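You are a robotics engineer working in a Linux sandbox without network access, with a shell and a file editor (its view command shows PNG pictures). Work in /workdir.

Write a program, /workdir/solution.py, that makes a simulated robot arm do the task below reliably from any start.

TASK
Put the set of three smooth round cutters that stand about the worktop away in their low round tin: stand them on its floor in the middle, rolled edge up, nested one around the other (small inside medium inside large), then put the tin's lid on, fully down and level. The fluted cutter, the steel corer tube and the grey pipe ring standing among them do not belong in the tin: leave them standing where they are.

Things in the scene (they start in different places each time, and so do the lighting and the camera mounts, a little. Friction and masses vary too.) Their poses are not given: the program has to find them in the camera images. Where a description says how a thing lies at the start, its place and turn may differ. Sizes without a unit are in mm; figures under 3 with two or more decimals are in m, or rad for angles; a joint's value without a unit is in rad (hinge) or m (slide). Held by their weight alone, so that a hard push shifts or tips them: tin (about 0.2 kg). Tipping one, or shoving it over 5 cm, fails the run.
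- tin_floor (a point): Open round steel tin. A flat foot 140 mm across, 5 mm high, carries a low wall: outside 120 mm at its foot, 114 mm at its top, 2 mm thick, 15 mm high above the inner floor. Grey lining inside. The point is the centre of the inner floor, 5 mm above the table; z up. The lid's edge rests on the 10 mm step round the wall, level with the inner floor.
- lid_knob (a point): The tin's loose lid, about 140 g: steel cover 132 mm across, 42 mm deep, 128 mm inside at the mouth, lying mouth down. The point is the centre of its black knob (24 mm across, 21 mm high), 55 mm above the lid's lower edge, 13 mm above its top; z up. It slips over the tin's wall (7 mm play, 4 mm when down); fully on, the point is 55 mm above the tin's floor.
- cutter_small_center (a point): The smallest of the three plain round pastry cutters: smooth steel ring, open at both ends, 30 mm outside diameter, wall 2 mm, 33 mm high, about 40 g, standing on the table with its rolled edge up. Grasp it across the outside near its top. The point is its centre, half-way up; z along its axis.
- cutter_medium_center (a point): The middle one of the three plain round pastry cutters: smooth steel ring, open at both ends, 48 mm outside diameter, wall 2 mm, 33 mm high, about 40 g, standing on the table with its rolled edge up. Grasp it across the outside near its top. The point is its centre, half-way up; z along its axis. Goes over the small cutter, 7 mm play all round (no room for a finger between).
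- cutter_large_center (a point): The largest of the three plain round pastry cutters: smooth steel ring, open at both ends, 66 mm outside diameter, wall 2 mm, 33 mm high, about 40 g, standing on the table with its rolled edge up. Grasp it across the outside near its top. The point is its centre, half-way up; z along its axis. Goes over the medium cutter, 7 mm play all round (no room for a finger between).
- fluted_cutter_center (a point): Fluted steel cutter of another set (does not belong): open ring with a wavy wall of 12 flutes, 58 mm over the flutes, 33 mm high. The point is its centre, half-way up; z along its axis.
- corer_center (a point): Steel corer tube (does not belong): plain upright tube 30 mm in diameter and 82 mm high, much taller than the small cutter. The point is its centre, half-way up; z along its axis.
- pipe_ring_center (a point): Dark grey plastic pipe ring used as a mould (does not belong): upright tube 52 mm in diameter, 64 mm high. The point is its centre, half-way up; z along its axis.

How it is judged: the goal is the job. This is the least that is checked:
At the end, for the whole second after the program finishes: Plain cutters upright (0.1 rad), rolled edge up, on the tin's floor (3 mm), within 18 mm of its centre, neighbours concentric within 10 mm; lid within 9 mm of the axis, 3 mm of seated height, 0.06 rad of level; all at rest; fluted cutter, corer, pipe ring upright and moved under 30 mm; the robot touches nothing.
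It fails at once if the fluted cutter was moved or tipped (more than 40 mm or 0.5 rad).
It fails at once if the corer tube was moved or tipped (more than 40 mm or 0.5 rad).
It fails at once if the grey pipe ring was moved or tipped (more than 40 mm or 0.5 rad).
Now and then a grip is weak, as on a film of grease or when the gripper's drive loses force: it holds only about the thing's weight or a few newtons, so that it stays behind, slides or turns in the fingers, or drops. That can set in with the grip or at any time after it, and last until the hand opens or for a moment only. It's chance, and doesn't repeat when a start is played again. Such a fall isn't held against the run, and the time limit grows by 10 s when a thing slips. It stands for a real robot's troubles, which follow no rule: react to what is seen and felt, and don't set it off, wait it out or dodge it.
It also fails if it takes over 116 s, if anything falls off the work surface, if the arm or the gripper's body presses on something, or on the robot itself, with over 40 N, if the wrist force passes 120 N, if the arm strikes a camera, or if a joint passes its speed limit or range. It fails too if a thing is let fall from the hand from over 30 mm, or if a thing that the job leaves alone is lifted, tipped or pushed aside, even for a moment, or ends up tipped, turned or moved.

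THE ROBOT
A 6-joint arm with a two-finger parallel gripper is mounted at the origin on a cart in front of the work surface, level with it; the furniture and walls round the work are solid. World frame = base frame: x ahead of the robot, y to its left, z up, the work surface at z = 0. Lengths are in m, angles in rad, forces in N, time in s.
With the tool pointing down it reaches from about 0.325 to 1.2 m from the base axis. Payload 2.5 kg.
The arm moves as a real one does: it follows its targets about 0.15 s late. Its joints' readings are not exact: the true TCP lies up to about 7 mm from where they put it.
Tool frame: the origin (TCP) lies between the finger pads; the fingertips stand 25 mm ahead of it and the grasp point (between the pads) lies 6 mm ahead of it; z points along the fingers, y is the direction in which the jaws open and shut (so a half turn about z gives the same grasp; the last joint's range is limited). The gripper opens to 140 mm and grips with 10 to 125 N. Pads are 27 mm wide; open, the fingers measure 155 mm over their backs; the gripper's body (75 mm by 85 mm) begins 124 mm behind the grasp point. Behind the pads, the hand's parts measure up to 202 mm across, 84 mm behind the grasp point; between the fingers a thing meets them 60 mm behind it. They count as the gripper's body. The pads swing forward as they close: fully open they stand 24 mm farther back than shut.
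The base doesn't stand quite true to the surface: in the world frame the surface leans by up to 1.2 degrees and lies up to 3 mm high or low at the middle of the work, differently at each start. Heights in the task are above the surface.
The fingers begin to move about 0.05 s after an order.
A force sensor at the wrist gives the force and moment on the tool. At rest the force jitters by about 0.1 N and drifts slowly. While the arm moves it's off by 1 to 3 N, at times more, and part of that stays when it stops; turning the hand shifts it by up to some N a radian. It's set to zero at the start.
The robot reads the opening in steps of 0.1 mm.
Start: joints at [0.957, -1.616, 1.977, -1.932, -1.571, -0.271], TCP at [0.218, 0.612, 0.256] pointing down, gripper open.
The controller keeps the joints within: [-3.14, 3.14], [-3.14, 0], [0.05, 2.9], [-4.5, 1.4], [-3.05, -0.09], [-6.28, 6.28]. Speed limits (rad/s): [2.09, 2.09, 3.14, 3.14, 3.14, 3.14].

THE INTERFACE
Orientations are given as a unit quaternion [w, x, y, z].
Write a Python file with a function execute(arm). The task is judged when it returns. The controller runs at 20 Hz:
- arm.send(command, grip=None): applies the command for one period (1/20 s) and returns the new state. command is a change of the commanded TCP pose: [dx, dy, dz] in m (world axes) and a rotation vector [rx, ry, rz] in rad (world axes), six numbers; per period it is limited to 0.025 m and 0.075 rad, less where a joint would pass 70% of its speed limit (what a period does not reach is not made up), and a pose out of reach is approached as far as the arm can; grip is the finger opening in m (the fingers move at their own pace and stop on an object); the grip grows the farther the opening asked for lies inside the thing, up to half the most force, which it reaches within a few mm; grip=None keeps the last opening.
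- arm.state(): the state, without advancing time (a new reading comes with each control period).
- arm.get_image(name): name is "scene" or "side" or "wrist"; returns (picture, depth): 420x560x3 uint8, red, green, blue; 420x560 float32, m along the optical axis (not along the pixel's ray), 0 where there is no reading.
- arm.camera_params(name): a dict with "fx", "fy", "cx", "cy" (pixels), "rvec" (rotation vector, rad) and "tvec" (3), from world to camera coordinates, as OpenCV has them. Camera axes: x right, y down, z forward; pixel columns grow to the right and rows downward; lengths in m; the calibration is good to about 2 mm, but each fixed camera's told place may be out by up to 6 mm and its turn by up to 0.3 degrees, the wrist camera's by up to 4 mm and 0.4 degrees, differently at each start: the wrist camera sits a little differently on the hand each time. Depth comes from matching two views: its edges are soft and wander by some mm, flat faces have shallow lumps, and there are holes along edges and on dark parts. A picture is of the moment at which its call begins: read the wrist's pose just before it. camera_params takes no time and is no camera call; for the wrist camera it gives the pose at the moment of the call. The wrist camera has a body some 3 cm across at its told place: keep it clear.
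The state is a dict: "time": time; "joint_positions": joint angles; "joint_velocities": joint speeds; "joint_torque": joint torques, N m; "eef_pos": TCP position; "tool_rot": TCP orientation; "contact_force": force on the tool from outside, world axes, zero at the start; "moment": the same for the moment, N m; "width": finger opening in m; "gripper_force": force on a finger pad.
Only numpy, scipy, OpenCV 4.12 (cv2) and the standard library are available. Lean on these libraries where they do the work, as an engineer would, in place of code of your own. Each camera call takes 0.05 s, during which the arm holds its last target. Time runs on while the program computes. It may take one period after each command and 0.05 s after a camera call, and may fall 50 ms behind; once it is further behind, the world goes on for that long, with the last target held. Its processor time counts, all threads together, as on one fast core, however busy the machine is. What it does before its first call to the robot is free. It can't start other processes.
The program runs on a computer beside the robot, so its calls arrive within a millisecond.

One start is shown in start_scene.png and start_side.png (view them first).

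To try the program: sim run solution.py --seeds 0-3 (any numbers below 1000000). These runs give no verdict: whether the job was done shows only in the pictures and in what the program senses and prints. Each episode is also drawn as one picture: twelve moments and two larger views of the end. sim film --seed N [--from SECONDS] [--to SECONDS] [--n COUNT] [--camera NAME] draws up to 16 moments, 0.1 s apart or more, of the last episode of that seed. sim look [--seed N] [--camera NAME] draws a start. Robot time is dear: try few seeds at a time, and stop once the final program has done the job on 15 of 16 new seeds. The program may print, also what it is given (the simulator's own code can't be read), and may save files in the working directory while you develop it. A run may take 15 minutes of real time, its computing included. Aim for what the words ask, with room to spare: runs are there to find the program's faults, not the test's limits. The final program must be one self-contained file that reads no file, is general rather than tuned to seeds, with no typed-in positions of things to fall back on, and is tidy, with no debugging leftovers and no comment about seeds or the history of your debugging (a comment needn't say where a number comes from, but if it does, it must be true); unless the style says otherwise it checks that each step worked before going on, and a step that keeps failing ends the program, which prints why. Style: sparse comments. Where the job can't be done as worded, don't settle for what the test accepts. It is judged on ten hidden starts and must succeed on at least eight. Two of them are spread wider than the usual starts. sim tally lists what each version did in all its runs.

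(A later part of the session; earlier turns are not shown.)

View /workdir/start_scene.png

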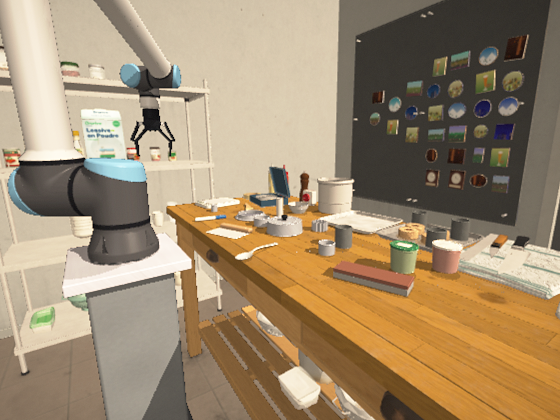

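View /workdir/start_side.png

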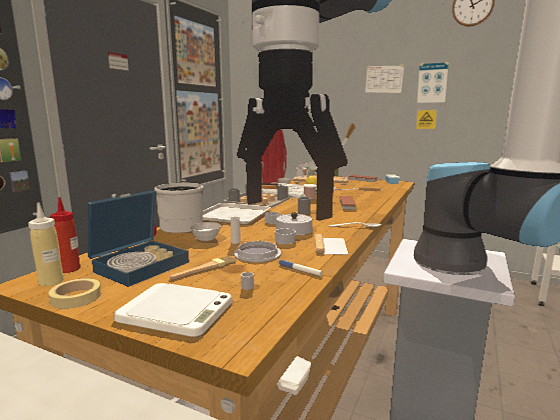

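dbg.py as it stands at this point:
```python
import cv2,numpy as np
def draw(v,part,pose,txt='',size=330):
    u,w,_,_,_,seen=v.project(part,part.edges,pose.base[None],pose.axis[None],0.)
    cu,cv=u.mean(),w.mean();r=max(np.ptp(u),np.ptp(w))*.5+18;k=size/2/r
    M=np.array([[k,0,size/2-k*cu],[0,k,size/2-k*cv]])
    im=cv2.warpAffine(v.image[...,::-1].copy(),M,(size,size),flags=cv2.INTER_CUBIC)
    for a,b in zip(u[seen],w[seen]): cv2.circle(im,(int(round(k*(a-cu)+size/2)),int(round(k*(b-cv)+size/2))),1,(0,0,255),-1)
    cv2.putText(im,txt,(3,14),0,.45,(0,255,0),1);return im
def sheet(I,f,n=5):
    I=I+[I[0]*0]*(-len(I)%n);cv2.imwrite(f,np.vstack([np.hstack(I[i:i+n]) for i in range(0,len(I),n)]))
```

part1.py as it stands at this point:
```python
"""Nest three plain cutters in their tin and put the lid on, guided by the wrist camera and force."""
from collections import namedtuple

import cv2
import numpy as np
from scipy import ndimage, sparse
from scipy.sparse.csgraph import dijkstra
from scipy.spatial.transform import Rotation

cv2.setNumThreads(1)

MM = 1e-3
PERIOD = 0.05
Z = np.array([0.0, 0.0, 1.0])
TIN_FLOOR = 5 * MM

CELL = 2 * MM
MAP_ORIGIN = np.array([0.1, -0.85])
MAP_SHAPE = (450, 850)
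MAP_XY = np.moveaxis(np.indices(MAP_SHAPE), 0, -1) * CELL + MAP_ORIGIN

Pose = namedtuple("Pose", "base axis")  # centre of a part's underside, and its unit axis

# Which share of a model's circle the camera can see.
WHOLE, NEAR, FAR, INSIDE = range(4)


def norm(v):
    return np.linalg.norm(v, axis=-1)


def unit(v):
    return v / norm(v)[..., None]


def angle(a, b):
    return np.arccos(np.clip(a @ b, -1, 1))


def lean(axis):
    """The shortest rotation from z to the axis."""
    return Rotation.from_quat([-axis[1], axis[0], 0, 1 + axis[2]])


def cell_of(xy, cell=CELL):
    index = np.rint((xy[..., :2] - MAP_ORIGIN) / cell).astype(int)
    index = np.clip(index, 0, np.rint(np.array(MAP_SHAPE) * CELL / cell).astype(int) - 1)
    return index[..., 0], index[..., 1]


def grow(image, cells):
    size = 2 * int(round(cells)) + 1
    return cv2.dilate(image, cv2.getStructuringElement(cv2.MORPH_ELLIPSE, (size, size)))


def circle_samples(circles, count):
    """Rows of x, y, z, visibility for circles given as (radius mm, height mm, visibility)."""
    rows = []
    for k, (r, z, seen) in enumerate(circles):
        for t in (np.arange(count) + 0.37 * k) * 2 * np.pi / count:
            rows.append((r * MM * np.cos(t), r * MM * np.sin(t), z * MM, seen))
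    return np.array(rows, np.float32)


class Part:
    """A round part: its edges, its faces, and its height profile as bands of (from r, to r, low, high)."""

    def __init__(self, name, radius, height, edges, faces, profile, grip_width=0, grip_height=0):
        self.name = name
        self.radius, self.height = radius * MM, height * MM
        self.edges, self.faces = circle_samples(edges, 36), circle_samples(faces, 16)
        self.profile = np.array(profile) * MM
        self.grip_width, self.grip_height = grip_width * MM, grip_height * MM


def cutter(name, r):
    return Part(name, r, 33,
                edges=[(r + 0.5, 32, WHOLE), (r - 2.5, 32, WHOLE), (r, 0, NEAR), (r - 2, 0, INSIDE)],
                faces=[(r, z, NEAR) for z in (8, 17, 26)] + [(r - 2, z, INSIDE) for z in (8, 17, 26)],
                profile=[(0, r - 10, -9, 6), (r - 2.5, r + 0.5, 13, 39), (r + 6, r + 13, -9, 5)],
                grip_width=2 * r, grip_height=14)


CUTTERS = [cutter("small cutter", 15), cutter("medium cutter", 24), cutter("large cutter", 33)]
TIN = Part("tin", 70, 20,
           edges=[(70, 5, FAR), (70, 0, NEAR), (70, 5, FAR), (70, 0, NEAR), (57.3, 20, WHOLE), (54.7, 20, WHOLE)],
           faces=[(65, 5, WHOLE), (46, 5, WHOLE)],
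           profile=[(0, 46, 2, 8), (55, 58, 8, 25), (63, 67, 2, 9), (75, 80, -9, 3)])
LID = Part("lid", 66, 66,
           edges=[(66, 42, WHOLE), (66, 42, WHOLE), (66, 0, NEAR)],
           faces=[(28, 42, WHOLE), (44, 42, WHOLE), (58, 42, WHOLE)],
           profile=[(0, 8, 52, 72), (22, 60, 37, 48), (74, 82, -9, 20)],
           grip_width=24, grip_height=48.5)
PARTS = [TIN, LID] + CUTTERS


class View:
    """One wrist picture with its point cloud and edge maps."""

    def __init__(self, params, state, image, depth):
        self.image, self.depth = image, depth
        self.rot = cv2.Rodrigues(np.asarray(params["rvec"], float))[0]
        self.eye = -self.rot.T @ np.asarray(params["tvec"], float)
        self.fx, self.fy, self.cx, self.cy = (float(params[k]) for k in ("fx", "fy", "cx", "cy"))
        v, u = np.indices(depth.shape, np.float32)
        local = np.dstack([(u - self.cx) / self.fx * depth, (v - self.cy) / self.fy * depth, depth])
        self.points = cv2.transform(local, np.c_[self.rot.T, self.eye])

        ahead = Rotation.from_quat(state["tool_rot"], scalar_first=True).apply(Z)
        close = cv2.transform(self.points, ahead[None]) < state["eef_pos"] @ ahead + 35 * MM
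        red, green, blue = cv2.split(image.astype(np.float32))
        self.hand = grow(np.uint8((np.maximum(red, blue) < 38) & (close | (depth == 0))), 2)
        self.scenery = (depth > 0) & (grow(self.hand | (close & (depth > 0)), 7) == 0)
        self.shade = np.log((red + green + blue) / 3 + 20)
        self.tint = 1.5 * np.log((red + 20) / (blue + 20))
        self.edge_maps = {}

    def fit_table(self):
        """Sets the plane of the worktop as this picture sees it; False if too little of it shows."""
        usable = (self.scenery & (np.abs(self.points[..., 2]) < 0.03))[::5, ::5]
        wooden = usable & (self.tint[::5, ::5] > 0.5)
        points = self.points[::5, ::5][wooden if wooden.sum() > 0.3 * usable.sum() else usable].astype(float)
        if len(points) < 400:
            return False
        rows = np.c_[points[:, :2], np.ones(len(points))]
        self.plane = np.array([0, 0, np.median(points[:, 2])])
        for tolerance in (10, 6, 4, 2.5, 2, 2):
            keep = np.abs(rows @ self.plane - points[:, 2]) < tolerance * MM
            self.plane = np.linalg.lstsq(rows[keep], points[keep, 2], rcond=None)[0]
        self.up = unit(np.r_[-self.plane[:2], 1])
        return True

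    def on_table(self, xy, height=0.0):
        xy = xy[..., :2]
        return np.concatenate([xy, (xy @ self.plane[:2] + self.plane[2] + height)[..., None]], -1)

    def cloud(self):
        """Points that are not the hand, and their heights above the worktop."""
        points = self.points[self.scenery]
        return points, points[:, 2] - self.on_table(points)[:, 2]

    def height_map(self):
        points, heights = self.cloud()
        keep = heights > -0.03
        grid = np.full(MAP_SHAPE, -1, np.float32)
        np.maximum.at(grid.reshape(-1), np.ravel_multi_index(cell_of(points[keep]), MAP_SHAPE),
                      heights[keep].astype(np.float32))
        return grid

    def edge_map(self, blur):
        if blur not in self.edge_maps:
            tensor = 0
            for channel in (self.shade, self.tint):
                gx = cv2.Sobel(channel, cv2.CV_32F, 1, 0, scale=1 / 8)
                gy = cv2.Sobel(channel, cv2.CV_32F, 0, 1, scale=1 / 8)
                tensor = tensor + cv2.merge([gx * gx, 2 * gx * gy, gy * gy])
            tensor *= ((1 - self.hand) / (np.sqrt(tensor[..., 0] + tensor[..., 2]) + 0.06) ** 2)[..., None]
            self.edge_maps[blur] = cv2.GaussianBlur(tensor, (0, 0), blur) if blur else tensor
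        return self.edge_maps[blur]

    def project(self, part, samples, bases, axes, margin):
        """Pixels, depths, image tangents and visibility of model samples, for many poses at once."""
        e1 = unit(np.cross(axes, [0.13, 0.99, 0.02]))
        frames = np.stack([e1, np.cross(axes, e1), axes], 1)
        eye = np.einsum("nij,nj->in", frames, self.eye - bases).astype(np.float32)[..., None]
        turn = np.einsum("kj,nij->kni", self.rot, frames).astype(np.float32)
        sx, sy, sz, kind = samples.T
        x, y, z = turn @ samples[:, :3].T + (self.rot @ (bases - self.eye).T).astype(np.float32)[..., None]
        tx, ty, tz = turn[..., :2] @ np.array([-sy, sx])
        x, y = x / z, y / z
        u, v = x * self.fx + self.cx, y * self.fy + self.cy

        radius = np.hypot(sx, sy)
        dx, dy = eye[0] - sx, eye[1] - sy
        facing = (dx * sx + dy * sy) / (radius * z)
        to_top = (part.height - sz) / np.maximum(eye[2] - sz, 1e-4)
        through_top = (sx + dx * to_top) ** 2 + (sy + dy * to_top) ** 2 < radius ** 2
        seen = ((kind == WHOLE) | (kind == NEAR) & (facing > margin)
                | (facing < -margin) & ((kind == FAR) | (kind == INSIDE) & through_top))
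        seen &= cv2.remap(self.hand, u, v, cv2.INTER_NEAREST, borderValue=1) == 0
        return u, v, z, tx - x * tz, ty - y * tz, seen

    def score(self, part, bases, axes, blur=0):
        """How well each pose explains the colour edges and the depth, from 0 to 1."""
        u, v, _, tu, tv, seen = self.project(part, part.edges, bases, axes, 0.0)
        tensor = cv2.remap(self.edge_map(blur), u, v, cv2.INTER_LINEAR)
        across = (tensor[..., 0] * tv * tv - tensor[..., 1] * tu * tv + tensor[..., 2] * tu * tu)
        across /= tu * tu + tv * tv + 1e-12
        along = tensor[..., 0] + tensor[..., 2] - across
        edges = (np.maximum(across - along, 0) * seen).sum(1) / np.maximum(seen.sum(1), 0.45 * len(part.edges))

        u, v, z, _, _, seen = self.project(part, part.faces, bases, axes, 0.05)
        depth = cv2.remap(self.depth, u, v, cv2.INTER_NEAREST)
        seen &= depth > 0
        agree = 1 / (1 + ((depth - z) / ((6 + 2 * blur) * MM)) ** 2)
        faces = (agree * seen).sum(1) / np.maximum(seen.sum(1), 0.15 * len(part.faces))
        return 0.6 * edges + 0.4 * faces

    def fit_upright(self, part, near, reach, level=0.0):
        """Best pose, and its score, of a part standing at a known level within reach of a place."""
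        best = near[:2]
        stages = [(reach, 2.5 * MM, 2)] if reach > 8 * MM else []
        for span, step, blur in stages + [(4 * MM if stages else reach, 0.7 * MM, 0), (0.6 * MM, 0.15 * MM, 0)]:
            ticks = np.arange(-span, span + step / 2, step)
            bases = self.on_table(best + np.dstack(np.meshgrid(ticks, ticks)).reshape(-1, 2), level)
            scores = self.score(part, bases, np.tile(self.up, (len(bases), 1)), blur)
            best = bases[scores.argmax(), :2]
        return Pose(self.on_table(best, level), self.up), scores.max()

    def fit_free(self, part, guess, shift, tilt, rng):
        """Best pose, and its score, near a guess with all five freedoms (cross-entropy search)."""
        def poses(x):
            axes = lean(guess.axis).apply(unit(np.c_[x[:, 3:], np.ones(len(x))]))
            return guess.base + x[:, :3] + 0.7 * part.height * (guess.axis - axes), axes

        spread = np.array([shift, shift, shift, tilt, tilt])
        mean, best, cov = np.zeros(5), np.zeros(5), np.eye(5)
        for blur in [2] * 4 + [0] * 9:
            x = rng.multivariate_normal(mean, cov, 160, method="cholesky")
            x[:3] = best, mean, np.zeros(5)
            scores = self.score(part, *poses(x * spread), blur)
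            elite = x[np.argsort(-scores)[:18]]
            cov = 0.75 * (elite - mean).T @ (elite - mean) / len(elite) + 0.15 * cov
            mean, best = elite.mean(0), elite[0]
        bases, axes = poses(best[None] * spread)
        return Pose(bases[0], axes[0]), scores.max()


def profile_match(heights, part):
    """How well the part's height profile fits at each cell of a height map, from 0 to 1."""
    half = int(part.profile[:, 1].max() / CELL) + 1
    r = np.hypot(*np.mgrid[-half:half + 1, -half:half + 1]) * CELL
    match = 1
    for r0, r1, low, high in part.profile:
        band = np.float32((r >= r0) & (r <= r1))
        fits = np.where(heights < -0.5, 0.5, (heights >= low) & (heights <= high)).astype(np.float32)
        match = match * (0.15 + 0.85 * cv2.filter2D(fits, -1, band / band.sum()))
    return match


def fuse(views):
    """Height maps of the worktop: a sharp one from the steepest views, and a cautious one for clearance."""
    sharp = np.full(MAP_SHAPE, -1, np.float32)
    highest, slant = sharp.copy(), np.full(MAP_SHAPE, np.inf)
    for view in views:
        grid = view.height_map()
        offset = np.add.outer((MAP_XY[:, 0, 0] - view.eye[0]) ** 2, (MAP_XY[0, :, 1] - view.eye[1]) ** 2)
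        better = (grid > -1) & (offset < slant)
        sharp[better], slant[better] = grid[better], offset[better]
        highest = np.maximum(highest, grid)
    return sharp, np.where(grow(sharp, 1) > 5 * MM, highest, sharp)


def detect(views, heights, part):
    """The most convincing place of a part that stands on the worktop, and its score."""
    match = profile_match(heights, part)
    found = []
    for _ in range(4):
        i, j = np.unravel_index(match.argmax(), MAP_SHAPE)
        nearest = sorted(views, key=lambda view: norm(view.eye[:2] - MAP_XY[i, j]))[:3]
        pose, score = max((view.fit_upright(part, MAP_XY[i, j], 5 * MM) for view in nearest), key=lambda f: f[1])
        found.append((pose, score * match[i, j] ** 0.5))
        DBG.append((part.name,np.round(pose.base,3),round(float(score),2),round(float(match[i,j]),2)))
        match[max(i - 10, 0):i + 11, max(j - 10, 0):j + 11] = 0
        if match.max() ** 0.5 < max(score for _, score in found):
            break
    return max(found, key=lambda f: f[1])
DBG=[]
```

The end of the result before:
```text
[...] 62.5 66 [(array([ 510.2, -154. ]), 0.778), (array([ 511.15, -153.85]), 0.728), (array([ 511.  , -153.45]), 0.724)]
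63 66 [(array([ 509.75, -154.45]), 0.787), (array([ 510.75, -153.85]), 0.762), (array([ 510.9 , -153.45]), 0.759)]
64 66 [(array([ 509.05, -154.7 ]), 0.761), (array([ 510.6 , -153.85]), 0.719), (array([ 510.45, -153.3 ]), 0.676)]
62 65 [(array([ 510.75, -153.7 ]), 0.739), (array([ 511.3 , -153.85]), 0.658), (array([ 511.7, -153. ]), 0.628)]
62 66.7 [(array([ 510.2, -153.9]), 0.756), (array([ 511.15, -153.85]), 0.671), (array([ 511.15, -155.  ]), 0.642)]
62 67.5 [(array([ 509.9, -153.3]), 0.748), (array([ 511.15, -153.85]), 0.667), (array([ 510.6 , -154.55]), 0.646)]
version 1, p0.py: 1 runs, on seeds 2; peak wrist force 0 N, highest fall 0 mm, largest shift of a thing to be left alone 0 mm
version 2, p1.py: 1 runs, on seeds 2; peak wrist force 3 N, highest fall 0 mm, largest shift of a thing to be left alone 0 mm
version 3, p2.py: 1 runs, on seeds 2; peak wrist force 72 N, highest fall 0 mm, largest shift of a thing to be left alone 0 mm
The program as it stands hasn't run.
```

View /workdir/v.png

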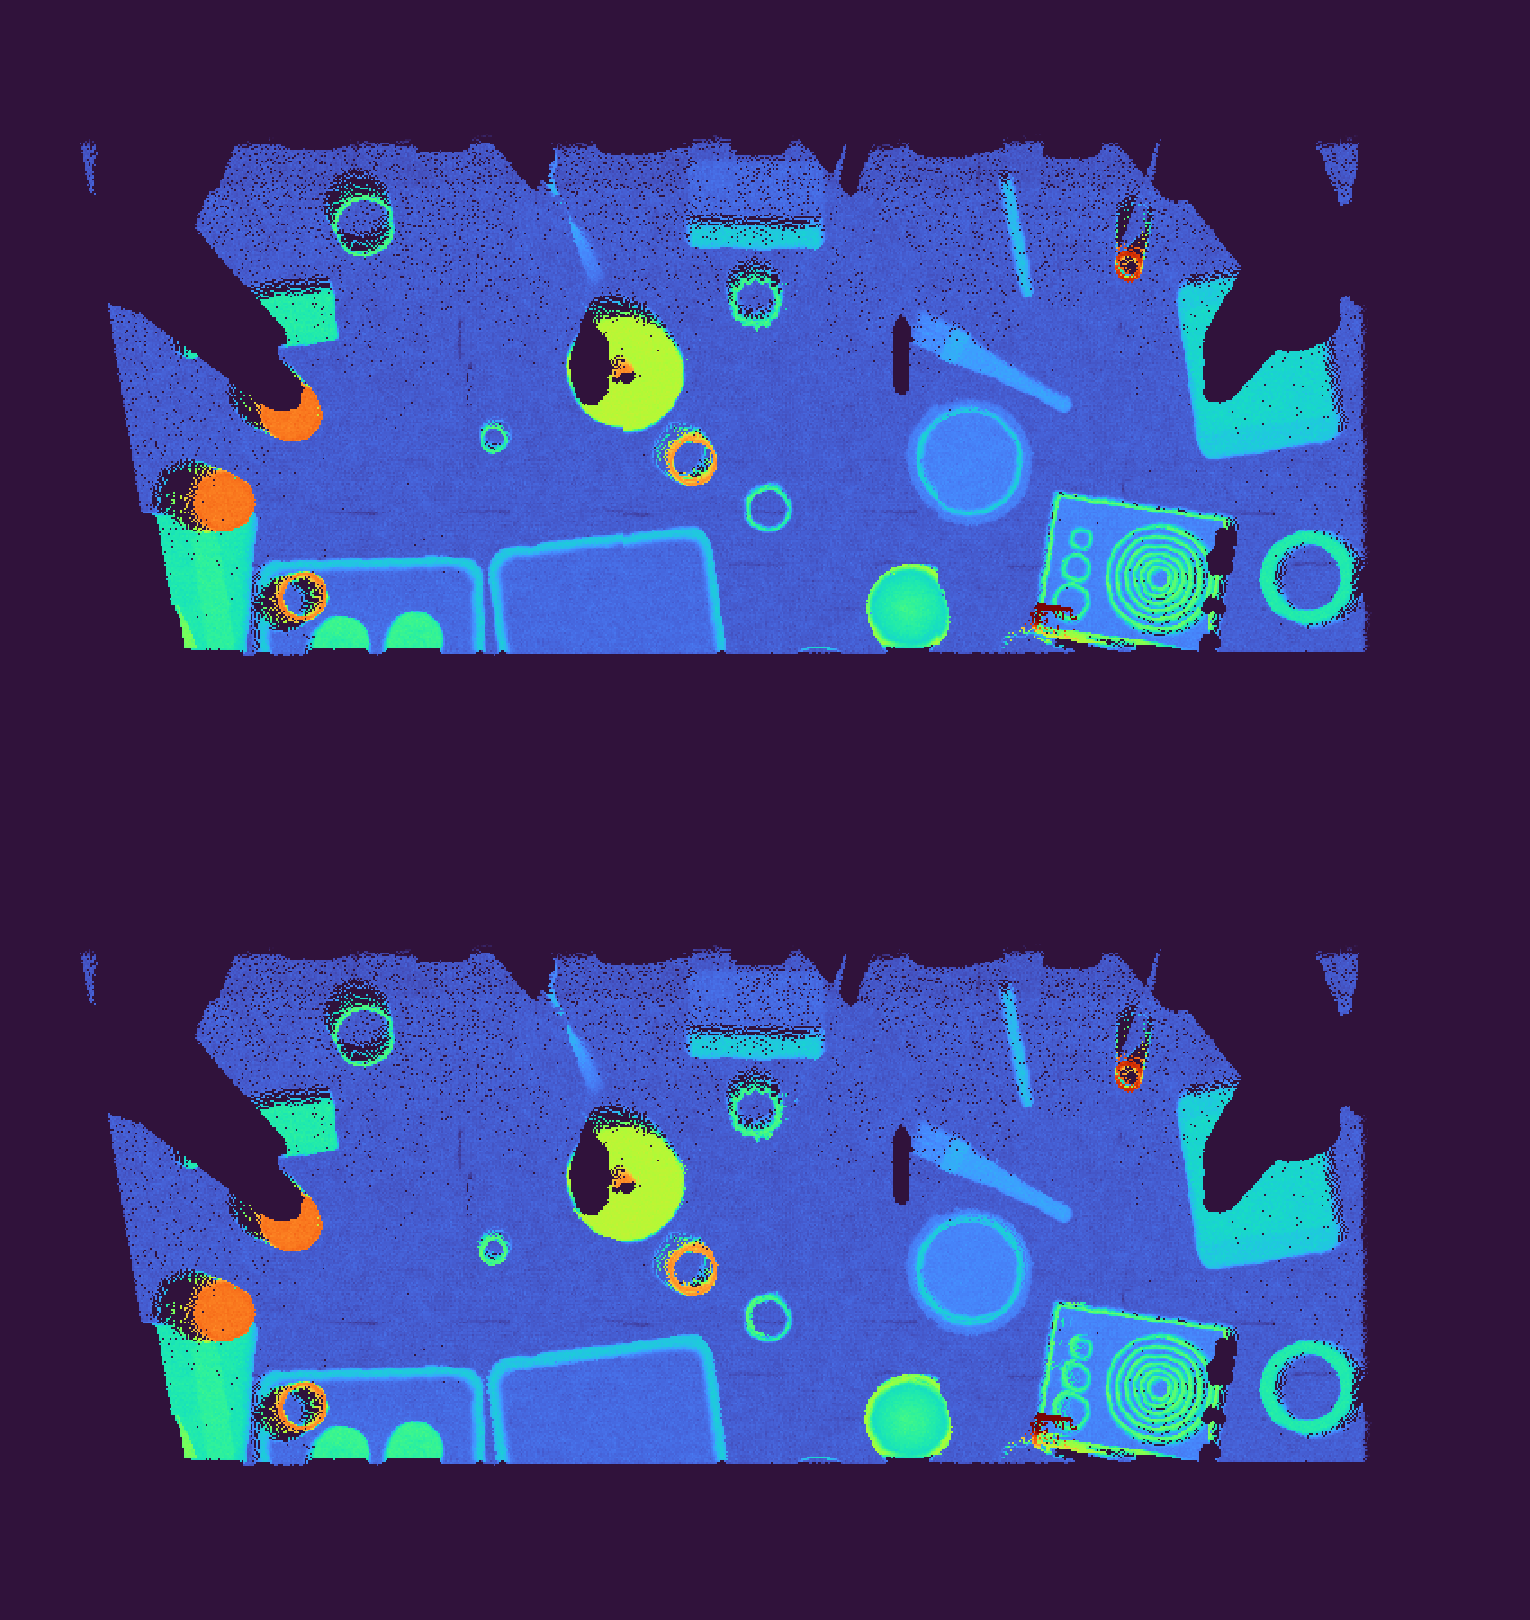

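```bash
cd /workdir; python3 - <<'E'
s=open('part1.py').read()
s=s.replace("edges=[(66, 42, WHOLE), (66, 42, WHOLE), (66, 0, NEAR)]","edges=[(63.2, 42, WHOLE), (63.2, 42, WHOLE), (66.3, 0, NEAR)]").replace("(58, 42, WHOLE)","(56, 42, WHOLE)").replace("(22, 60, 37, 48)","(22, 58, 37, 48)")
s=s.replace("from collections import namedtuple","from collections import Counter, namedtuple")
s=s.replace("TIN_FLOOR = 5 * MM\n","""TIN_FLOOR = 5 * MM
HOVER = 0.135        # TCP height for close pictures and for travel with an empty hand
HEADROOM = 16 * MM   # between a carried part and whatever it passes over
MIN_REACH = 0.36
CONVINCING = 0.54    # least score of a model fit that counts as seeing the part
MAX_TRIES = 6
""")
a=s.index("def fuse");b=s.index("def detect")
s=s[:a]+'''def fuse(views):
    """Height maps (-1 where unseen): a sharp one from the steepest views, and a cautious one for clearance."""
    sharp = np.full(MAP_SHAPE, -1, np.float32)
    highest, slant, bare = sharp.copy(), np.full(MAP_SHAPE, np.inf), np.zeros(MAP_SHAPE, bool)
    for view in views:
        grid = view.height_map()
        offset = np.add.outer((MAP_XY[:, 0, 0] - view.eye[0]) ** 2, (MAP_XY[0, :, 1] - view.eye[1]) ** 2)
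        better = (grid > -1) & (offset < slant)
        sharp[better], slant[better] = grid[better], offset[better]
        highest = np.maximum(highest, grid)
        bare |= (grow(grid, 1) > -1) & (grow(grid, 3) < 3 * MM)
    sharp[bare] = highest[bare] = 0
    return sharp, highest


'''+s[b:]
s=''.join(l for l in s.splitlines(True) if 'DBG' not in l)
s=s.replace('''def norm(v):''','''class Failure(Exception):
    """The job cannot go on."""


class Setback(Exception):
    """A step went wrong and may be tried again."""


def norm(v):''')
s=s.replace('''grip_height * MM

''','''grip_height * MM

    def outline(self, pose):
        """Points on the part's walls and top, for clearance checks."""
        return lean(pose.axis).apply(self.shell) + pose.base

''',1)
s=s.replace("edges, faces, profile, grip_width=0","edges, faces, shell, profile, grip_width=0")
s=s.replace("        self.profile = np.array","        self.shell = circle_samples(shell, 3 * radius)[:, :3].astype(float)\n        self.profile = np.array")
s=s.replace("                profile=[(0, r - 10","                shell=[(r, z, WHOLE) for z in range(0, 34, 3)],\n                profile=[(0, r - 10")
s=s.replace("           profile=[(0, 46","           shell=[(r, 20 if 54 <= r <= 58 else 5, WHOLE) for r in range(1, 71, 3)],\n           profile=[(0, 46")
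s=s.replace("           profile=[(0, 8,","           shell=[(r, 66 if r <= 12 else 42, WHOLE) for r in range(3, 67, 3)] + [(66, 0, WHOLE)],\n           profile=[(0, 8,")
s+='''

def pointing_down(up, yaw):
    return lean(up) * Rotation.from_euler("xz", [np.pi, yaw])


def tip_length(width):
    """How far the fingertips stand ahead of the TCP; they swing on links 0.1 m long."""
    return 25.5 * MM - 0.1 + np.sqrt(0.1 ** 2 - (width / 2 - 5 * MM) ** 2)


def hand_clearance(points, tip, rot, width):
    """Least gap between points and the hull of the hand and its camera."""
    x, y, z = rot.inv().apply(points - tip).T / MM
    half_x = np.interp(-z, [50, 60, 130, 140, 185, 195], [14, 20, 20, 45, 45, 100])
    half_y = np.interp(-z, [0, 15, 55, 100, 150], [8, 10, 31, 35, 45]) + width / MM / 2
    gaps = np.c_[np.abs(x) - half_x, np.abs(y) - half_y, z]
    return (norm(np.maximum(gaps, 0)) + np.minimum(gaps.max(1), 0)).min(initial=100) * MM


def resample(path, spacing=2 * MM):
    along = np.r_[0, np.cumsum(norm(np.diff(path, axis=0)))]
    at = np.linspace(0, along[-1], int(along[-1] / spacing) + 2)
    return np.column_stack([np.interp(at, along, column) for column in np.transpose(path)])


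def rounded(path, radius):
    """The path with its corners rounded and its ends kept."""
    path, sigma = resample(path), radius / (2 * MM)
    pad = int(4 * sigma) + 1
    padded = np.pad(path, ((pad, pad), (0, 0)), "reflect", reflect_type="odd")
    return ndimage.gaussian_filter1d(padded, sigma, axis=0)[pad:-pad]


def cheapest_path(cost, start, goal):
    index = np.arange(cost.size).reshape(cost.shape)
    links = [(index[:-1], index[1:], 1), (index[:, :-1], index[:, 1:], 1),
             (index[:-1, :-1], index[1:, 1:], 2 ** 0.5), (index[:-1, 1:], index[1:, :-1], 2 ** 0.5)]
    a, b = (np.concatenate([link[k].ravel() for link in links]) for k in (0, 1))
    length = np.concatenate([np.full(link[0].size, link[2]) for link in links])
    graph = sparse.csr_matrix((length * (cost.flat[a] + cost.flat[b]), (a, b)), (cost.size, cost.size))
    _, previous = dijkstra(graph, directed=False, indices=index[goal], return_predecessors=True)
    nodes = [index[start]]
    while nodes[-1] != index[goal]:
        nodes.append(previous[nodes[-1]])
    return np.column_stack(np.unravel_index(nodes, cost.shape))


class Robot:
    """Smooth, force-guarded motion on top of the arm's incremental commands."""

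    def __init__(self, arm):
        self.arm = arm
        self.state = arm.state()
        self.pos, self.rot = self.measured()
        self.opening = self.state["width"]

    def measured(self):
        return np.array(self.state["eef_pos"]), Rotation.from_quat(self.state["tool_rot"], scalar_first=True)

    def step(self, pos, rot):
        self.state = self.arm.send(np.r_[pos - self.pos, (rot * self.rot.inv()).as_rotvec()], self.opening)
        self.pos, self.rot = pos, rot

    def hold(self, periods):
        for _ in range(periods):
            self.step(self.pos, self.rot)

    def halt(self, relief):
        """Pulls the target back to where the lagging arm is, plus a relief."""
        goal = self.measured()[0] + relief
        while norm(goal - self.pos) > 1e-6:
            self.step(self.pos + (goal - self.pos) * min(1, 0.02 / norm(goal - self.pos)), self.rot)
        self.hold(2)

    def follow(self, path, rot=None, speed=0.35, pivot=np.zeros(3), max_force=12.0, tolerance=0.5 * MM, stop=None):
        """Leads a point of the tool along a path. Returns "done", "contact" or "stopped"."""
        first = self.rot
        turn = np.zeros(3) if rot is None else (rot * first.inv()).as_rotvec()
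        path = resample(np.vstack([self.pos + first.apply(pivot), path]))
        duration = max(norm(np.diff(path, axis=0)).sum() / speed, norm(turn) / 1.1)
        rates = np.convolve(np.ones(int(duration / PERIOD) + 1), np.hanning(9 if speed > 0.05 else 4)[1:-1])
        force = np.array(self.state["contact_force"])
        for share in np.r_[np.cumsum(rates)[:-1] / rates.sum(), np.ones(14)]:
            point = np.array([np.interp(share, np.linspace(0, 1, len(path)), column) for column in path.T])
            turned = Rotation.from_rotvec(share * turn) * first
            self.step(point - turned.apply(pivot), turned)
            push = self.state["contact_force"] - force
            if norm(push) > max_force:
                self.halt(0.2 * MM * unit(push))
                return "contact"
            if stop and stop():
                self.hold(4)
                return "stopped"
            pos, actual = self.measured()
            if share == 1 and norm(pos - self.pos) + 0.1 * (actual * self.rot.inv()).magnitude() < tolerance:
                return "done"
        missed = norm(pos - self.pos)
        self.pos, self.rot = pos, actual
        if missed > 0.05:
            raise Setback("the pose is out of reach")
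        return "done"

    def move(self, path, rot=None, **options):
        if self.follow(path, rot, **options) == "contact":
            raise Setback("the hand touched something on its way")

    def set_opening(self, opening):
        self.opening = opening
        self.hold(2)
        for _ in range(20):
            width = self.state["width"]
            self.hold(1)
            if abs(self.state["width"] - width) < 0.3 * MM:
                break

    def empty(self):
        return self.state["width"] < self.opening + 1.5 * MM

    def weak(self):
        return self.state["gripper_force"] < 35

    def look(self):
        self.state = self.arm.state()
        view = View(self.arm.camera_params("wrist"), self.state, *self.arm.get_image("wrist"))
        if not view.fit_table():
            raise Failure("the wrist camera does not see the worktop")
        return view


class Worktop:
    """What is known of the table: its plane, the things to leave alone, and where the parts are."""

    def __init__(self, views):
        sharp, highest = fuse(views)
        self.up = unit(np.mean([view.up for view in views], 0))
        self.anchor = np.mean([view.on_table(view.eye) for view in views], 0)
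        self.unseen = grow(np.uint8(grow(highest, 12) == -1), 12) > 0
        self.clutter = np.maximum(highest, 0)
        self.poses = {}
        for part in PARTS:
            self.poses[part], score = detect(views, sharp, part)
            if score < 0.4:
                raise Failure(f"the {part.name} was not found")
            self.clutter[norm(MAP_XY - self.poses[part].base[:2]) < part.radius + 8 * MM] = 0

    def point(self, xy, height):
        xy = xy[..., :2]
        z = self.anchor[2] - (xy - self.anchor[:2]) @ self.up[:2] + height
        return np.concatenate([xy, z[..., None]], -1)

    def height(self, points):
        return (points - self.anchor) @ self.up

    def obstacles(self, without=None):
        grid = np.zeros(MAP_SHAPE, np.float32)
        for part, pose in self.poses.items():
            if part is not without:
                points = part.outline(pose)
                np.maximum.at(grid, cell_of(points), np.float32(self.height(points)))
        return np.maximum(grow(grid, 1), self.clutter)

    def coarse(self, without=None):
        """Obstacle heights on a 1 cm grid."""
        return ndimage.maximum_filter(self.obstacles(without), 5)[::5, ::5]

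    def travel_path(self, start, xy):
        """TCP path of the empty hand to the hover pose above a place."""
        line = resample([start[:2], xy[:2]])
        line *= np.maximum(1, min(MIN_REACH + 0.04, norm(line[0]), norm(line[-1])) / norm(line))[:, None]
        needed = np.maximum(HOVER, grow(self.coarse(), 9)[cell_of(line, 0.01)] + 0.05)
        heights = np.maximum(np.linspace(self.height(start), needed[-1], len(line)), needed.max())
        return rounded(np.vstack([start, self.point(line, heights), self.point(xy, needed[-1])]), 8 * MM)

    def carry_path(self, part, start, goal):
        """Path of a held part's base from above start to above goal: low, and round things rather than over."""
        grid = self.coarse(part)
        below = grow(grid, part.radius / 0.01 + 1.2)
        needed = below
        for spread, rise in ((0.025, 0.0), (0.035, 0.025), (0.05, 0.045), (0.11, 0.14)):
            needed = np.maximum(needed, grow(grid, (part.grip_width / 2 + spread) / 0.01) - part.grip_height - rise)
        risky = grow(np.uint8(self.unseen[::5, ::5]), part.radius / 0.01 + 4) | (norm(MAP_XY[::5, ::5]) < MIN_REACH)
        cost = 1 + cv2.GaussianBlur(100 * needed + 3000 * needed ** 2, (0, 0), 1.2) + 40.0 * risky
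        cells = cheapest_path(cost, cell_of(start, 0.01), cell_of(goal, 0.01))
        line = rounded(np.vstack([start[:2], cells[1:-1] * 0.01 + MAP_ORIGIN, goal[:2]]), 20 * MM)
        heights = ndimage.maximum_filter1d(needed[cell_of(line, 0.01)].astype(float), 33, mode="nearest")
        return self.point(line, ndimage.gaussian_filter1d(heights, 6, mode="nearest") + HEADROOM)

    def free_spot(self, part, near, margin, min_reach=MIN_REACH):
        """The nearest bare place for a part, with a margin round it if one can be had."""
        xy = MAP_XY[::5, ::5]
        taken = (self.coarse(part) > 4 * MM) | (grow(np.uint8(self.unseen[::5, ::5]), 3) > 0)
        lacking = np.maximum(part.radius + margin - 0.01 * ndimage.distance_transform_edt(~taken), 0)
        cost = norm(xy - near[:2]) + 30 * lacking + 10 * (norm(xy) < min_reach)
        return self.point(xy[np.unravel_index(cost.argmin(), cost.shape)], 0.0)

    def plan_grasp(self, part):
        """Tool rotation, fingertip offset from the part's base, and opening with the most room round the hand."""
        pose = self.poses[part]
        near = (self.clutter > 4 * MM) & (np.abs(MAP_XY - pose.base[:2]).max(-1) < 0.2)
        points = np.vstack([self.point(MAP_XY[near], self.clutter[near])[::2]]
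                           + [other.outline(self.poses[other])[::3] for other in PARTS if other is not part])
        distance = norm(np.cross(points - pose.base, pose.axis))
        points = points[(distance > part.radius) & (distance < 0.09 + np.abs(self.height(points)))]

        tilt = angle(pose.axis, self.up)
        if tilt < 0.15:
            yaws = np.radians(np.arange(-90, 91, 10))
        else:
            yaws = [(np.arctan2(pose.axis[1], pose.axis[0]) + turn + np.pi / 2) % np.pi - np.pi / 2
                    for turn in np.radians([0] if tilt > 0.8 else np.arange(-90, 90, 15))]
        options = []
        for yaw in yaws:
            if tilt > 0.8:
                # A cutter on its side is taken aslant, so that the hand leans the other way once it stands.
                rot = pointing_down(unit(pose.axis + self.up), yaw)
                offsets = [(17 * MM * pose.axis + 2 * MM * self.up, 0)]
            else:
                rot = pointing_down(pose.axis if tilt > 0.06 else self.up, yaw)
                offsets = [((part.grip_height + rise) * pose.axis, rise)
                           for rise in ([0] if part is LID else [0, 7 * MM])]
            for offset, penalty in offsets:
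                for slack in (28 * MM, 16 * MM):
                    room = hand_clearance(points, pose.base + offset, rot, part.grip_width + slack)
                    merit = min(room, 16 * MM) + slack / 4 - 0.8 * penalty - 2 * MM * abs(yaw)
                    options.append((merit, room, rot, offset, part.grip_width + slack))
        _, room, rot, offset, opening = max(options, key=lambda option: option[0])
        if room < -3 * MM:
            raise Failure(f"there is no room for the fingers round the {part.name}")
        return rot, offset, opening

    def strays(self, view, part):
        """Middles of the largest things in a view that the map does not explain."""
        points, heights = view.cloud()
        cells = cell_of(points)
        new = (heights > grow(self.obstacles(part), 2)[cells] + 7 * MM) & (heights < 0.13) & ~self.unseen[cells]
        points = points[new]
        mask = np.zeros(MAP_SHAPE, np.uint8)
        mask[cell_of(points)] = 1
        labels = cv2.connectedComponents(grow(mask, 5))[1][cell_of(points)]
        return [np.percentile(points[labels == label], [2, 98], axis=0).mean(0)
                for label, count in Counter(labels.tolist()).most_common(3) if count > 120]


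class Job:
    def __init__(self, arm):
        self.robot = Robot(arm)
        self.rng = np.random.default_rng(0)
        self.top = None
        self.held = None  # pose of the gripped part in the tool frame

    def run(self):
        self.survey()
        self.inspect_tin()
        tries, reason = Counter(), "it does not stay where it is put"
        while step := self.next_step():
            part, into_tin = step
            tries[part] += 1
            if tries[part] > MAX_TRIES:
                raise Failure(f"the {part.name} failed {MAX_TRIES} times: {reason}")
            was_at_tin = self.at_tin(part)
            try:
                self.transfer(part, into_tin)
            except Setback as setback:
                reason = str(setback)
                print(f"{part.name}: {reason}")
                self.abandon(part)
            self.let_go(part)
            if not self.at_tin(part):
                self.locate(part)
            if was_at_tin or self.at_tin(part):
                self.inspect_tin()

    def survey(self):
        views = []
        for x, side in ((0.40, 1), (0.66, -1)):
            for y in (0.48, 0.16, -0.16, -0.48):
                self.robot.move([x, side * y, 0.3], pointing_down(Z, 0), speed=0.42, tolerance=2 * MM)
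                views.append(self.robot.look())
        self.top = Worktop(views)

    def offset(self, part, other):
        return norm((self.top.poses[part].base - self.top.poses[other].base)[:2])

    def at_tin(self, part):
        return self.offset(part, TIN) < TIN.radius + part.radius

    def on_floor(self, part):
        pose, tin = self.top.poses[part], self.top.poses[TIN]
        level = (pose.base - tin.base) @ tin.axis
        return abs(level - TIN_FLOOR) < 2.5 * MM and angle(pose.axis, tin.axis) < 0.05

    def next_step(self):
        """The part to move next and whether it goes into the tin or aside; None once the job is done."""
        if self.at_tin(LID):
            return None if self.on_floor(LID) and self.offset(LID, TIN) < 7 * MM else (LID, False)
        for k, part in enumerate(CUTTERS):
            nested = k == 0 or self.offset(part, CUTTERS[k - 1]) < 8.5 * MM
            if not (nested and self.on_floor(part) and self.offset(part, TIN) < 11 * MM):
                in_the_way = [other for other in CUTTERS[k + 1:] if self.at_tin(other)]
                return (in_the_way[-1], False) if in_the_way else (part, True)
        return LID, True

    def seat(self, part):
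        """Where the part's base belongs: mid-tin, as far as the cutter inside it allows."""
        tin = self.top.poses[TIN]
        middle = tin.base + TIN_FLOOR * tin.axis
        if part not in CUTTERS[1:]:
            return middle
        inner = self.top.poses[CUTTERS[CUTTERS.index(part) - 1]].base
        return inner + (middle - inner) * min(0.5, 2.5 * MM / (norm(middle - inner) + 1e-9))

    def look_from_above(self, xy, rot):
        self.robot.opening = 0.11
        self.robot.move(self.top.travel_path(self.robot.pos, xy), rot)
        return self.robot.look()

    def find(self, view, part):
        """Updates the part's pose from a view, wherever and however it lies; False if it is not seen."""
        last = self.top.poses[part]
        fits = [view.fit_upright(part, last.base, 15 * MM, level) for level in (0, TIN_FLOOR)]
        pose, score = max(fits, key=lambda fit: fit[1])
        free = view.fit_free(part, pose, 2 * MM, 0.06, self.rng)
        if score < CONVINCING + 0.04 or free[1] > score + 0.05:
            guesses = [last] + [Pose(middle - part.height / 2 * axis, axis)
                                for middle in self.top.strays(view, part) for axis in trial_axes(part)]
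            free = max(free, view.fit_any(part, guesses, self.rng), key=lambda fit: fit[1])
            fits += [view.fit_upright(part, free[0].base, 4 * MM, level) for level in (0, TIN_FLOOR)]
            pose, score = max(fits, key=lambda fit: fit[1])
            if free[1] > score + 0.05:
                pose, score = free
        if score > CONVINCING:
            self.top.poses[part] = pose
        return score > CONVINCING

    def search(self, part):
        """Looks round the part's last known place until it is seen."""
        centre = self.top.poses[part].base[:2]
        for shift in ((-0.07, 0), (0.03, 0.07), (0.03, -0.07), (-0.12, 0.2), (-0.12, -0.2), (0.15, 0)):
            xy = centre + shift
            xy *= max(1, MIN_REACH / norm(xy))
            if self.find(self.look_from_above(xy, pointing_down(self.top.up, 0)), part):
                return
        raise Failure(f"the {part.name} is lost from sight")

    def locate(self, part, yaw=None):
        if yaw is None:
            yaw = heading(self.robot.rot)
        view = self.look_from_above(self.top.poses[part].base, pointing_down(self.top.up, yaw))
        if not self.find(view, part):
            self.search(part)

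    def inspect_tin(self):
        """Measures the tin and its contents with the hand turned as for placing, so camera errors cancel."""
        view = self.look_from_above(self.top.poses[TIN].base, pointing_down(self.top.up, 0))
        if self.at_tin(LID) and not self.find(view, LID):
            self.search(LID)
        if self.at_tin(LID):
            return
        pose, score = view.fit_upright(TIN, self.top.poses[TIN].base, 30 * MM)
        if score < 0.45:
            raise Failure("the tin is lost from sight")
        self.top.poses[TIN] = pose
        missing = [part for part in CUTTERS if self.at_tin(part) and not self.find(view, part)]
        # A larger cutter that lies askew may hide the others; it is taken out first.
        for part in reversed(missing):
            larger = CUTTERS[CUTTERS.index(part) + 1:]
            if not any(self.at_tin(other) and not self.on_floor(other) for other in larger):
                self.search(part)

    def held_pose(self):
        pos, rot = self.robot.measured()
        return Pose(pos + rot.apply(self.held.base), rot.apply(self.held.axis))

    def set_held(self, pose):
        pos, rot = self.robot.measured()
        self.held = Pose(rot.inv().apply(pose.base - pos), rot.inv().apply(pose.axis))

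    def measure_held(self, part):
        """Finds the part in the fingers; returns how far it is from where it was thought to be, and the view."""
        view, expected = self.robot.look(), self.held_pose()
        pose, score = view.fit_free(part, expected, 2 * MM, 0.04, self.rng)
        if score < CONVINCING + 0.06:
            jaw = self.robot.rot.apply([0, 1, 0])
            guesses = []
            for slide, turn in ((0, 0), (8, 0), (16, 0), (-8, 0), (8, 0.4), (8, -0.4)):
                axis = Rotation.from_rotvec(turn * jaw).apply(expected.axis)
                guesses.append(Pose(expected.base + part.height * (expected.axis - axis) - slide * MM * Z, axis))
            pose, score = max((pose, score), view.fit_any(part, guesses, self.rng), key=lambda fit: fit[1])
        if self.robot.empty():
            raise Setback("it slipped out of the fingers")
        if score < CONVINCING - 0.06:
            raise Setback("it cannot be made out between the fingers")
        self.set_held(pose)
        return pose.base - expected.base, view

    def move_held(self, path, rot=None, speed=0.22, stop=None, **options):
        outcome = self.robot.follow(path, rot, speed, self.held.base, stop=stop or self.robot.empty, **options)
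        if self.robot.empty():
            raise Setback("it slipped out of the fingers")
        return outcome

    def grasp(self, part):
        for _ in range(3):
            before = self.top.poses[part]
            rot, offset, opening = self.top.plan_grasp(part)
            self.locate(part, heading(rot))
            pose = self.top.poses[part]
            if norm(pose.base - before.base) < 10 * MM and angle(pose.axis, before.axis) < 0.12:
                break
        else:
            raise Setback("it does not keep still")
        goal = pose.base + offset - rot.apply(Z) * tip_length(part.grip_width)
        self.robot.opening = opening
        if angle(-rot.apply(Z), self.top.up) > 0.05:
            self.robot.move(goal - rot.apply(Z) * (self.robot.pos[2] - goal[2]), rot, speed=0.2)
        self.robot.set_opening(opening)
        self.robot.move(goal - 26 * MM * rot.apply(Z), rot, speed=0.2, tolerance=3 * MM)
        self.robot.move(goal, speed=0.05, max_force=5)
        self.robot.set_opening(part.grip_width - 12 * MM)
        if self.robot.weak():
            raise Setback("the grip is too weak to lift it")
        self.set_held(pose)

    def transfer(self, part, into_tin):
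        self.grasp(part)
        start = self.held_pose()
        tilt = angle(start.axis, self.top.up)
        into_tin = into_tin and tilt < 0.1 and (part is CUTTERS[0] or not self.at_tin(part))
        if into_tin:
            goal, rot = self.seat(part), pointing_down(self.top.up, 0)
        else:
            goal, rot = self.top.free_spot(part, start.base, 0.03 + 0.03 * tilt, MIN_REACH + 0.15 * tilt), None
        path = self.top.carry_path(part, start.base, goal)
        path[:, 2] += part.radius * np.sin(tilt)
        path[0, 2] = max(path[0, 2], start.base[2] + HEADROOM)
        if self.move_held(path[0], speed=0.12, max_force=20, tolerance=2 * MM) == "contact":
            raise Setback("it caught on something while being lifted")
        if self.measure_held(part)[0][2] < -5 * MM:
            raise Setback("it slid in the fingers while being lifted")

        def weak_and_short_of_goal():
            return self.robot.empty() or self.robot.weak() and norm((self.robot.pos - goal)[:2]) > 0.06 + part.radius

        outcome = self.move_held(path, rot, stop=weak_and_short_of_goal, tolerance=1.5 * MM)
        if outcome != "done":
            raise Setback("it touched something on the way" if outcome == "contact" else "the grip weakened")
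        if not self.lower(part, goal, TIN_FLOOR if into_tin else 0.0):
            raise Setback("it did not go all the way down")

    def lower(self, part, goal, level):
        """Lines the held part up over a place and lowers it until it touches; True if it got right down."""
        up = self.top.up
        for _ in range(3):
            _, view = self.measure_held(part)
            pose, goal = self.held_pose(), view.on_table(goal, level)
            above = goal + up * ((pose.base - goal) @ up)
            askew = angle(pose.axis, up) > 0.06
            rot = Rotation.align_vectors(up, pose.axis)[0] * self.robot.rot if askew else None
            self.move_held(above, rot, speed=0.05, tolerance=1 * MM)
            if not askew and norm(above - pose.base) < 4 * MM:
                break
        outcome = self.move_held(goal + 4 * MM * up, speed=0.04, max_force=4, tolerance=3 * MM)
        if outcome == "done":
            outcome = self.move_held(goal - 4 * MM * up, speed=0.012, max_force=3.5)
        if (self.held_pose().base - goal) @ up > 3 * MM:
            self.measure_held(part)
        return (self.held_pose().base - goal) @ up < 3 * MM

    def abandon(self, part):
        """Sets a part that is still in the fingers down on the nearest bare place."""
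        if self.held is None or self.robot.empty():
            return
        try:
            start = self.held_pose().base
            goal = self.top.free_spot(part, start, 15 * MM)
            if norm((goal - start)[:2]) < 10 * MM:
                goal = self.top.point(start, 0.0)
            else:
                path = self.top.carry_path(part, start, goal)
                self.move_held(path[0], speed=0.12, max_force=20, tolerance=3 * MM)
                self.move_held(path)
            self.move_held(goal - 4 * MM * Z, speed=0.025, max_force=3.5)
        except Setback as setback:
            print(f"{part.name}: {setback}")

    def let_go(self, part):
        if self.held is not None:
            self.top.poses[part] = self.held_pose()
            self.held = None
        self.robot.set_opening(max(self.robot.opening, part.grip_width + 12 * MM))
        clear = self.robot.pos - 0.03 * self.robot.rot.apply(Z)
        above = self.top.point(clear, np.maximum(self.top.height(clear), HOVER))
        self.robot.follow([clear, above], speed=0.2, max_force=30, tolerance=5 * MM)


def execute(arm):
    try:
        Job(arm).run()
        print("Done: the cutters are nested in the tin and the lid is on.")
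    except (Failure, Setback) as problem:
        print(f"Stopped: {problem}.")
'''
s=s.replace('''def tip_length''','''def heading(rot):
    jaw = rot.apply([0, 1, 0])
    return np.arctan2(jaw[0], -jaw[1])


def trial_axes(part):
    """Ways a fallen part might lie."""
    tilts = (0.3,) if part is LID else (0.4, 1.5, 0.9)
    return [Z] + [np.array([np.sin(t) * np.cos(a), np.sin(t) * np.sin(a), np.cos(t)])
                  for t in tilts for a in np.arange(8) * np.pi / 4]


def tip_length''')
s=s.replace('''

def profile_match''','''
    def fit_any(self, part, guesses, rng):
        """Best pose, and its score, from rough guesses."""
        best = guesses[0], 0.0
        for guess in guesses:
            fit = self.fit_free(part, guess, 5 * MM, 0.2, rng)
            if fit[1] > best[1] - 0.05:
                best = max(best, self.fit_free(part, fit[0], 2 * MM, 0.1, rng), key=lambda f: f[1])
            if best[1] > CONVINCING + 0.12:
                break
        return best


def profile_match''')
open('solution.py','w').write(s)
E
cat > hook.py <<'E'

# ---- development logging ----
import pickle as _pk, os as _os
np.set_printoptions(precision=1,suppress=True,linewidth=200)
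_L={'views':[],'fits':[],'log':[]};_A=[None]
def _t(): return '%5.1f'%_A[0].state()['time']
def _wrap(cls,name,after):
    f=getattr(cls,name)
    def g(*a,**k):
        r=f(*a,**k);after(r,*a,**k);return r
    setattr(cls,name,g)
def _vi(r,v,*a): v.n=len(_L['views']);_L['views'].append(a)
_wrap(View,'__init__',_vi)
def _rec(tag,v,part,p,extra=''):
    sc=v.score(part,p.base[None],p.axis[None])[0];_L['fits'].append((v.n,part.name,tuple(p),tag+_t()+' %.2f'%sc))
    print(_t(),tag,part.name[:5],p.base[:2]*1e3,'h%.1f tilt%.2f s%.2f'%((p.base-v.on_table(p.base))[2]*1e3,angle(p.axis,v.up),sc),extra)
_wrap(Job,'find',lambda r,j,v,p:_rec('find',v,p,j.top.poses[p],('' if r else 'NOT SEEN ')+('offtin %.1f'%(j.offset(p,TIN)*1e3) if j.at_tin(p) else '')))
_wrap(Job,'measure_held',lambda r,j,p:_rec('held',r[1],p,j.held_pose(),'d%s F%.0f w%.1f'%(r[0]*1e3,j.robot.state['gripper_force'],j.robot.state['width']*1e3)))
_wrap(Job,'lower',lambda r,j,p,g,l:print(_t(),'lower',r,(j.held_pose().base-g)*1e3,'F%.0f'%j.robot.state['gripper_force']))
_wrap(Robot,'step',lambda r,b,*a:_L['log'].append(np.r_[b.state['time'],b.state['eef_pos'],b.state['contact_force'],b.state['width'],b.state['gripper_force'],b.opening]))
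_d=detect
def detect(v,h,p):
    r=_d(v,h,p);print(p.name[:5],r[0].base[:2]*1e3,'%.2f'%r[1],end='; ' if p is not CUTTERS[2] else '\n');return r
_e=execute
def execute(arm):
    _A[0]=arm
    try:_e(arm)
    finally:
        f='d/r%d.pkl'%int(abs(arm.camera_params('scene')['tvec'][0])*1e7%1e6);print(f);_pk.dump(_L,open(f,'wb'))
E
cat > show.py <<'E'
import sys,pickle;from solution import *;from dbg import *
L=pickle.load(open(sys.argv[1],'rb'));P={p.name:p for p in PARTS}
F=L['fits'][slice(*map(int,sys.argv[2:]))] if sys.argv[2:] else L['fits']
sheet([draw(View(*L['views'][n]),P[p],Pose(*q),t,280) for n,p,q,t in F],'v.png',6)
E
cat solution.py hook.py > dev.py; sim run dev.py --seeds 1-2
```

```text
seed 1: ran (42.47 s, 5.37 s of it while the program computed)
  peaks (forces smoothed over 0.04 s; joint_speed as a share of its limit): {'wrist_N': 17.45, 'joint_speed': 0.49}
  printed:
    tin [ 571.4 -222.3] 0.64; lid [463.3 265.6] 0.76; small [611.3 -10. ] 0.55; mediu [526.4 400.6] 0.70; large [445. -13.] 0.69
     15.9 find small [618.3  -9.1] h0.0 tilt0.00 s0.69 
     18.8 held small [621.7  -7.1] h36.6 tilt0.01 s0.65 d[3.2 2.  0. ] F62 w25.4
     20.7 held small [ 571.1 -219.8] h37.0 tilt0.02 s0.50 d[0.  0.2 0.8] F62 w25.4
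     22.2 lower True [ 0.5 -0.3  0.9] F62
     25.3 find small [ 571.1 -221.5] h5.0 tilt0.00 s0.56 offtin 0.9
     27.8 find mediu [535.  399.1] h0.0 tilt0.00 s0.71 
     30.7 held mediu [538.1 401.5] h37.6 tilt0.01 s0.66 d[3.  2.2 0.3] F62 w44.6
     34.5 held mediu [ 571.  -220.1] h53.7 tilt0.01 s0.53 d[-0.1  0.3 -0.4] F62 w44.6
     36.6 lower True [ 0.7 -0.5  0. ] F62
     39.6 find small [ 571.3 -221.8] h5.0 tilt0.00 s0.56 offtin 1.5
     41.2 find mediu [ 559.9 -382.3] h47.2 tilt1.59 s0.59 
    Stopped: there is no room for the fingers round the medium cutter.
    d/r752733.pkl
seed 2: stopped at 116.01 s: out of time (116.01 s, 21.36 s of it while the program computed)
  peaks (forces smoothed over 0.04 s; joint_speed as a share of its limit): {'wrist_N': 16.4, 'joint_speed': 0.49}
  printed:
    tin [609.8 225.1] 0.69; lid [ 510.2 -153.8] 0.81; small [ 585.2 -299.8] 0.58; mediu [661.9   3.3] 0.66; large [ 347.3 -446.9] 0.68
     15.2 find small [ 587.  -301.8] h0.0 tilt0.00 s0.69 
     18.0 held small [ 587.5 -302.4] h18.6 tilt0.02 s0.69 d[ 0.4 -0.6  1.2] F61 w25.8
     21.6 held small [610.6 226. ] h36.5 tilt0.02 s0.55 d[0.1 0.2 0.3] F61 w25.8
     23.0 lower True [0.6 0.  1.6] F62
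     25.2 find small [611.2 227.1] h6.6 tilt0.02 s0.48 NOT SEEN offtin 0.6
     26.5 find small [609.8 227. ] h9.7 tilt0.04 s0.61 offtin 0.8
     28.0 find small [609.8 227. ] h9.7 tilt0.04 s0.39 NOT SEEN offtin 0.8
     29.4 find small [610.1 226.5] h8.2 tilt0.04 s0.63 offtin 0.9
     32.4 held small [611.  226.4] h20.0 tilt0.02 s0.53 d[ 0.8 -0.1 -2.2] F62 w25.6
     32.9 held small [610.5 226.9] h22.6 tilt0.02 s0.55 d[ 0.  0. -0.] F62 w25.6
     34.1 lower True [0.5 0.  0.9] F62
     36.1 find small [611.1 227.3] h5.9 tilt0.02 s0.46 NOT SEEN offtin 0.6
     37.5 find small [611.3 227.4] h5.0 tilt0.00 s0.57 offtin 0.8
     38.9 find mediu [664.2   2.8] h0.0 tilt0.00 s0.71 
     41.7 held mediu [664.6   2.2] h20.6 tilt0.00 s0.70 d[ 0.3 -0.6  0.8] F62 w44.2
     43.5 held mediu [611.1 225.5] h54.2 tilt0.01 s0.58 d[ 0.2 -0.4  0.2] F62 w44.2
     45.5 lower True [0.7 0.  1.1] F62
     47.5 find small [611.4 226.4] h5.0 tilt0.00 s0.56 offtin 1.0
     48.2 find mediu [611.7 227.2] h6.1 tilt0.01 s0.51 NOT SEEN offtin 1.1
     49.7 find mediu [610.2 229.4] h0.9 tilt0.07 s0.59 offtin 2.3
     51.2 find mediu [610.2 229.4] h0.9 tilt0.07 s0.37 NOT SEEN offtin 2.3
     52.8 find mediu [611.6 227.8] h5.0 tilt0.00 s0.58 offtin 1.2
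     56.8 held mediu [611.6 226.3] h52.9 tilt0.02 s0.58 d[-0.2 -1.5  0. ] F62 w44.3
     57.9 held mediu [610.4 101. ] h37.5 tilt0.01 s0.71 d[ 0.4 -0.2  0.8] F62 w44.3
     59.5 lower True [ 0.5 -0.1  2.1] F62
     61.2 find mediu [610.4  99.9] h0.0 tilt0.00 s0.71 
     62.8 find small [611.4 226.4] h5.0 tilt0.00 s0.52 NOT SEEN offtin 1.1
     64.2 find small [611.1 227.6] h5.0 tilt0.00 s0.58 offtin 0.7
     65.5 find mediu [611.1 101.7] h0.0 tilt0.00 s0.71 
     68.4 held mediu [610.9 102.2] h36.4 tilt0.02 s0.72 d[-0.3  0.5  0.6] F62 w43.8
     69.8 held mediu [611.  226.3] h53.3 tilt0.01 s0.58 d[ 0.2 -0.5 -0.8] F62 w43.8
     71.8 lower True [ 0.7  0.1 -0.1] F62
     73.8 find small [611.1 227.6] h5.0 tilt0.00 s0.43 NOT SEEN offtin 0.7
     74.4 find mediu [611.5 227.5] h4.9 tilt0.00 s0.52 NOT SEEN offtin 0.9
     75.9 find mediu [611.9 227.8] h5.0 tilt0.00 s0.57 offtin 1.4
     76.3 find small [610.6 227.7] h8.2 tilt0.03 s0.66 offtin 0.8
     77.9 find mediu [611.9 227.8] h5.0 tilt0.00 s0.44 NOT SEEN offtin 1.4
     79.7 find mediu [610.3 229.5] h3.3 tilt0.08 s0.61 offtin 2.5
     83.1 held mediu [611.8 229. ] h61.2 tilt0.01 s0.57 d[ 1.4 -0.5  2.8] F62 w43.9
     84.3 held mediu [639.2 100.8] h30.9 tilt0.01 s0.73 d[ 0.   0.  -0.5] F62 w43.9
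     85.8 lower True [ 0.7 -0.1  1.6] F62
     87.3 find mediu [640.5  99.6] h0.0 tilt0.00 s0.72 
     88.8 find small [602.4 225. ] h4.2 tilt0.27 s0.59 offtin 8.5
     90.4 find small [602.4 225. ] h4.2 tilt0.27 s0.43 NOT SEEN offtin 8.5
     91.8 find small [610.9 228. ] h8.1 tilt0.02 s0.61 offtin 0.9
     93.3 find small [610.9 228. ] h8.1 tilt0.02 s0.39 NOT SEEN offtin 0.9
     94.7 find small [611.4 227. ] h5.0 tilt0.00 s0.58 offtin 0.8
     97.7 held small [611.1 226.4] h20.5 tilt0.03 s0.53 d[-0.4 -0.6  1.2] F61 w25.8
     98.3 held small [610.8 227.4] h20.7 tilt0.03 s0.53 d[-0.1  0.5 -0.7] F61 w25.8
     99.4 lower True [0.7 0.1 0.5] F62
    101.6 find small [611.4 227.3] h5.6 tilt0.03 s0.45 NOT SEEN offtin 1.0
    103.0 find small [610.8 226.1] h10.5 tilt0.05 s0.63 offtin 1.0
    104.7 find small [610.8 226.1] h10.5 tilt0.05 s0.48 NOT SEEN offtin 1.0
    106.5 find small [610.4 226.4] h7.8 tilt0.05 s0.61 offtin 0.7
    109.5 held small [611.8 226.7] h19.9 tilt0.02 s0.54 d[ 1.4  0.2 -2. ] F62 w25.6
    110.0 held small [610.6 226.8] h22.6 tilt0.02 s0.54 d[-0. -0.  0.] F62 w25.6
    111.1 lower True [0.4 0.  0.8] F62
    113.1 find small [601.6 224.4] h2.2 tilt0.28 s0.59 offtin 9.4
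    114.2 find small [605.7 223.7] h12.4 tilt0.24 s0.60 offtin 6.0
    115.5 find small [605.7 223.7] h12.4 tilt0.24 s0.47 NOT SEEN offtin 6.0
seed 1 drawn, picture: /workdir/pics/film_5_1.png
seed 2 drawn, picture: /workdir/pics/film_5_2.png
2 run
```

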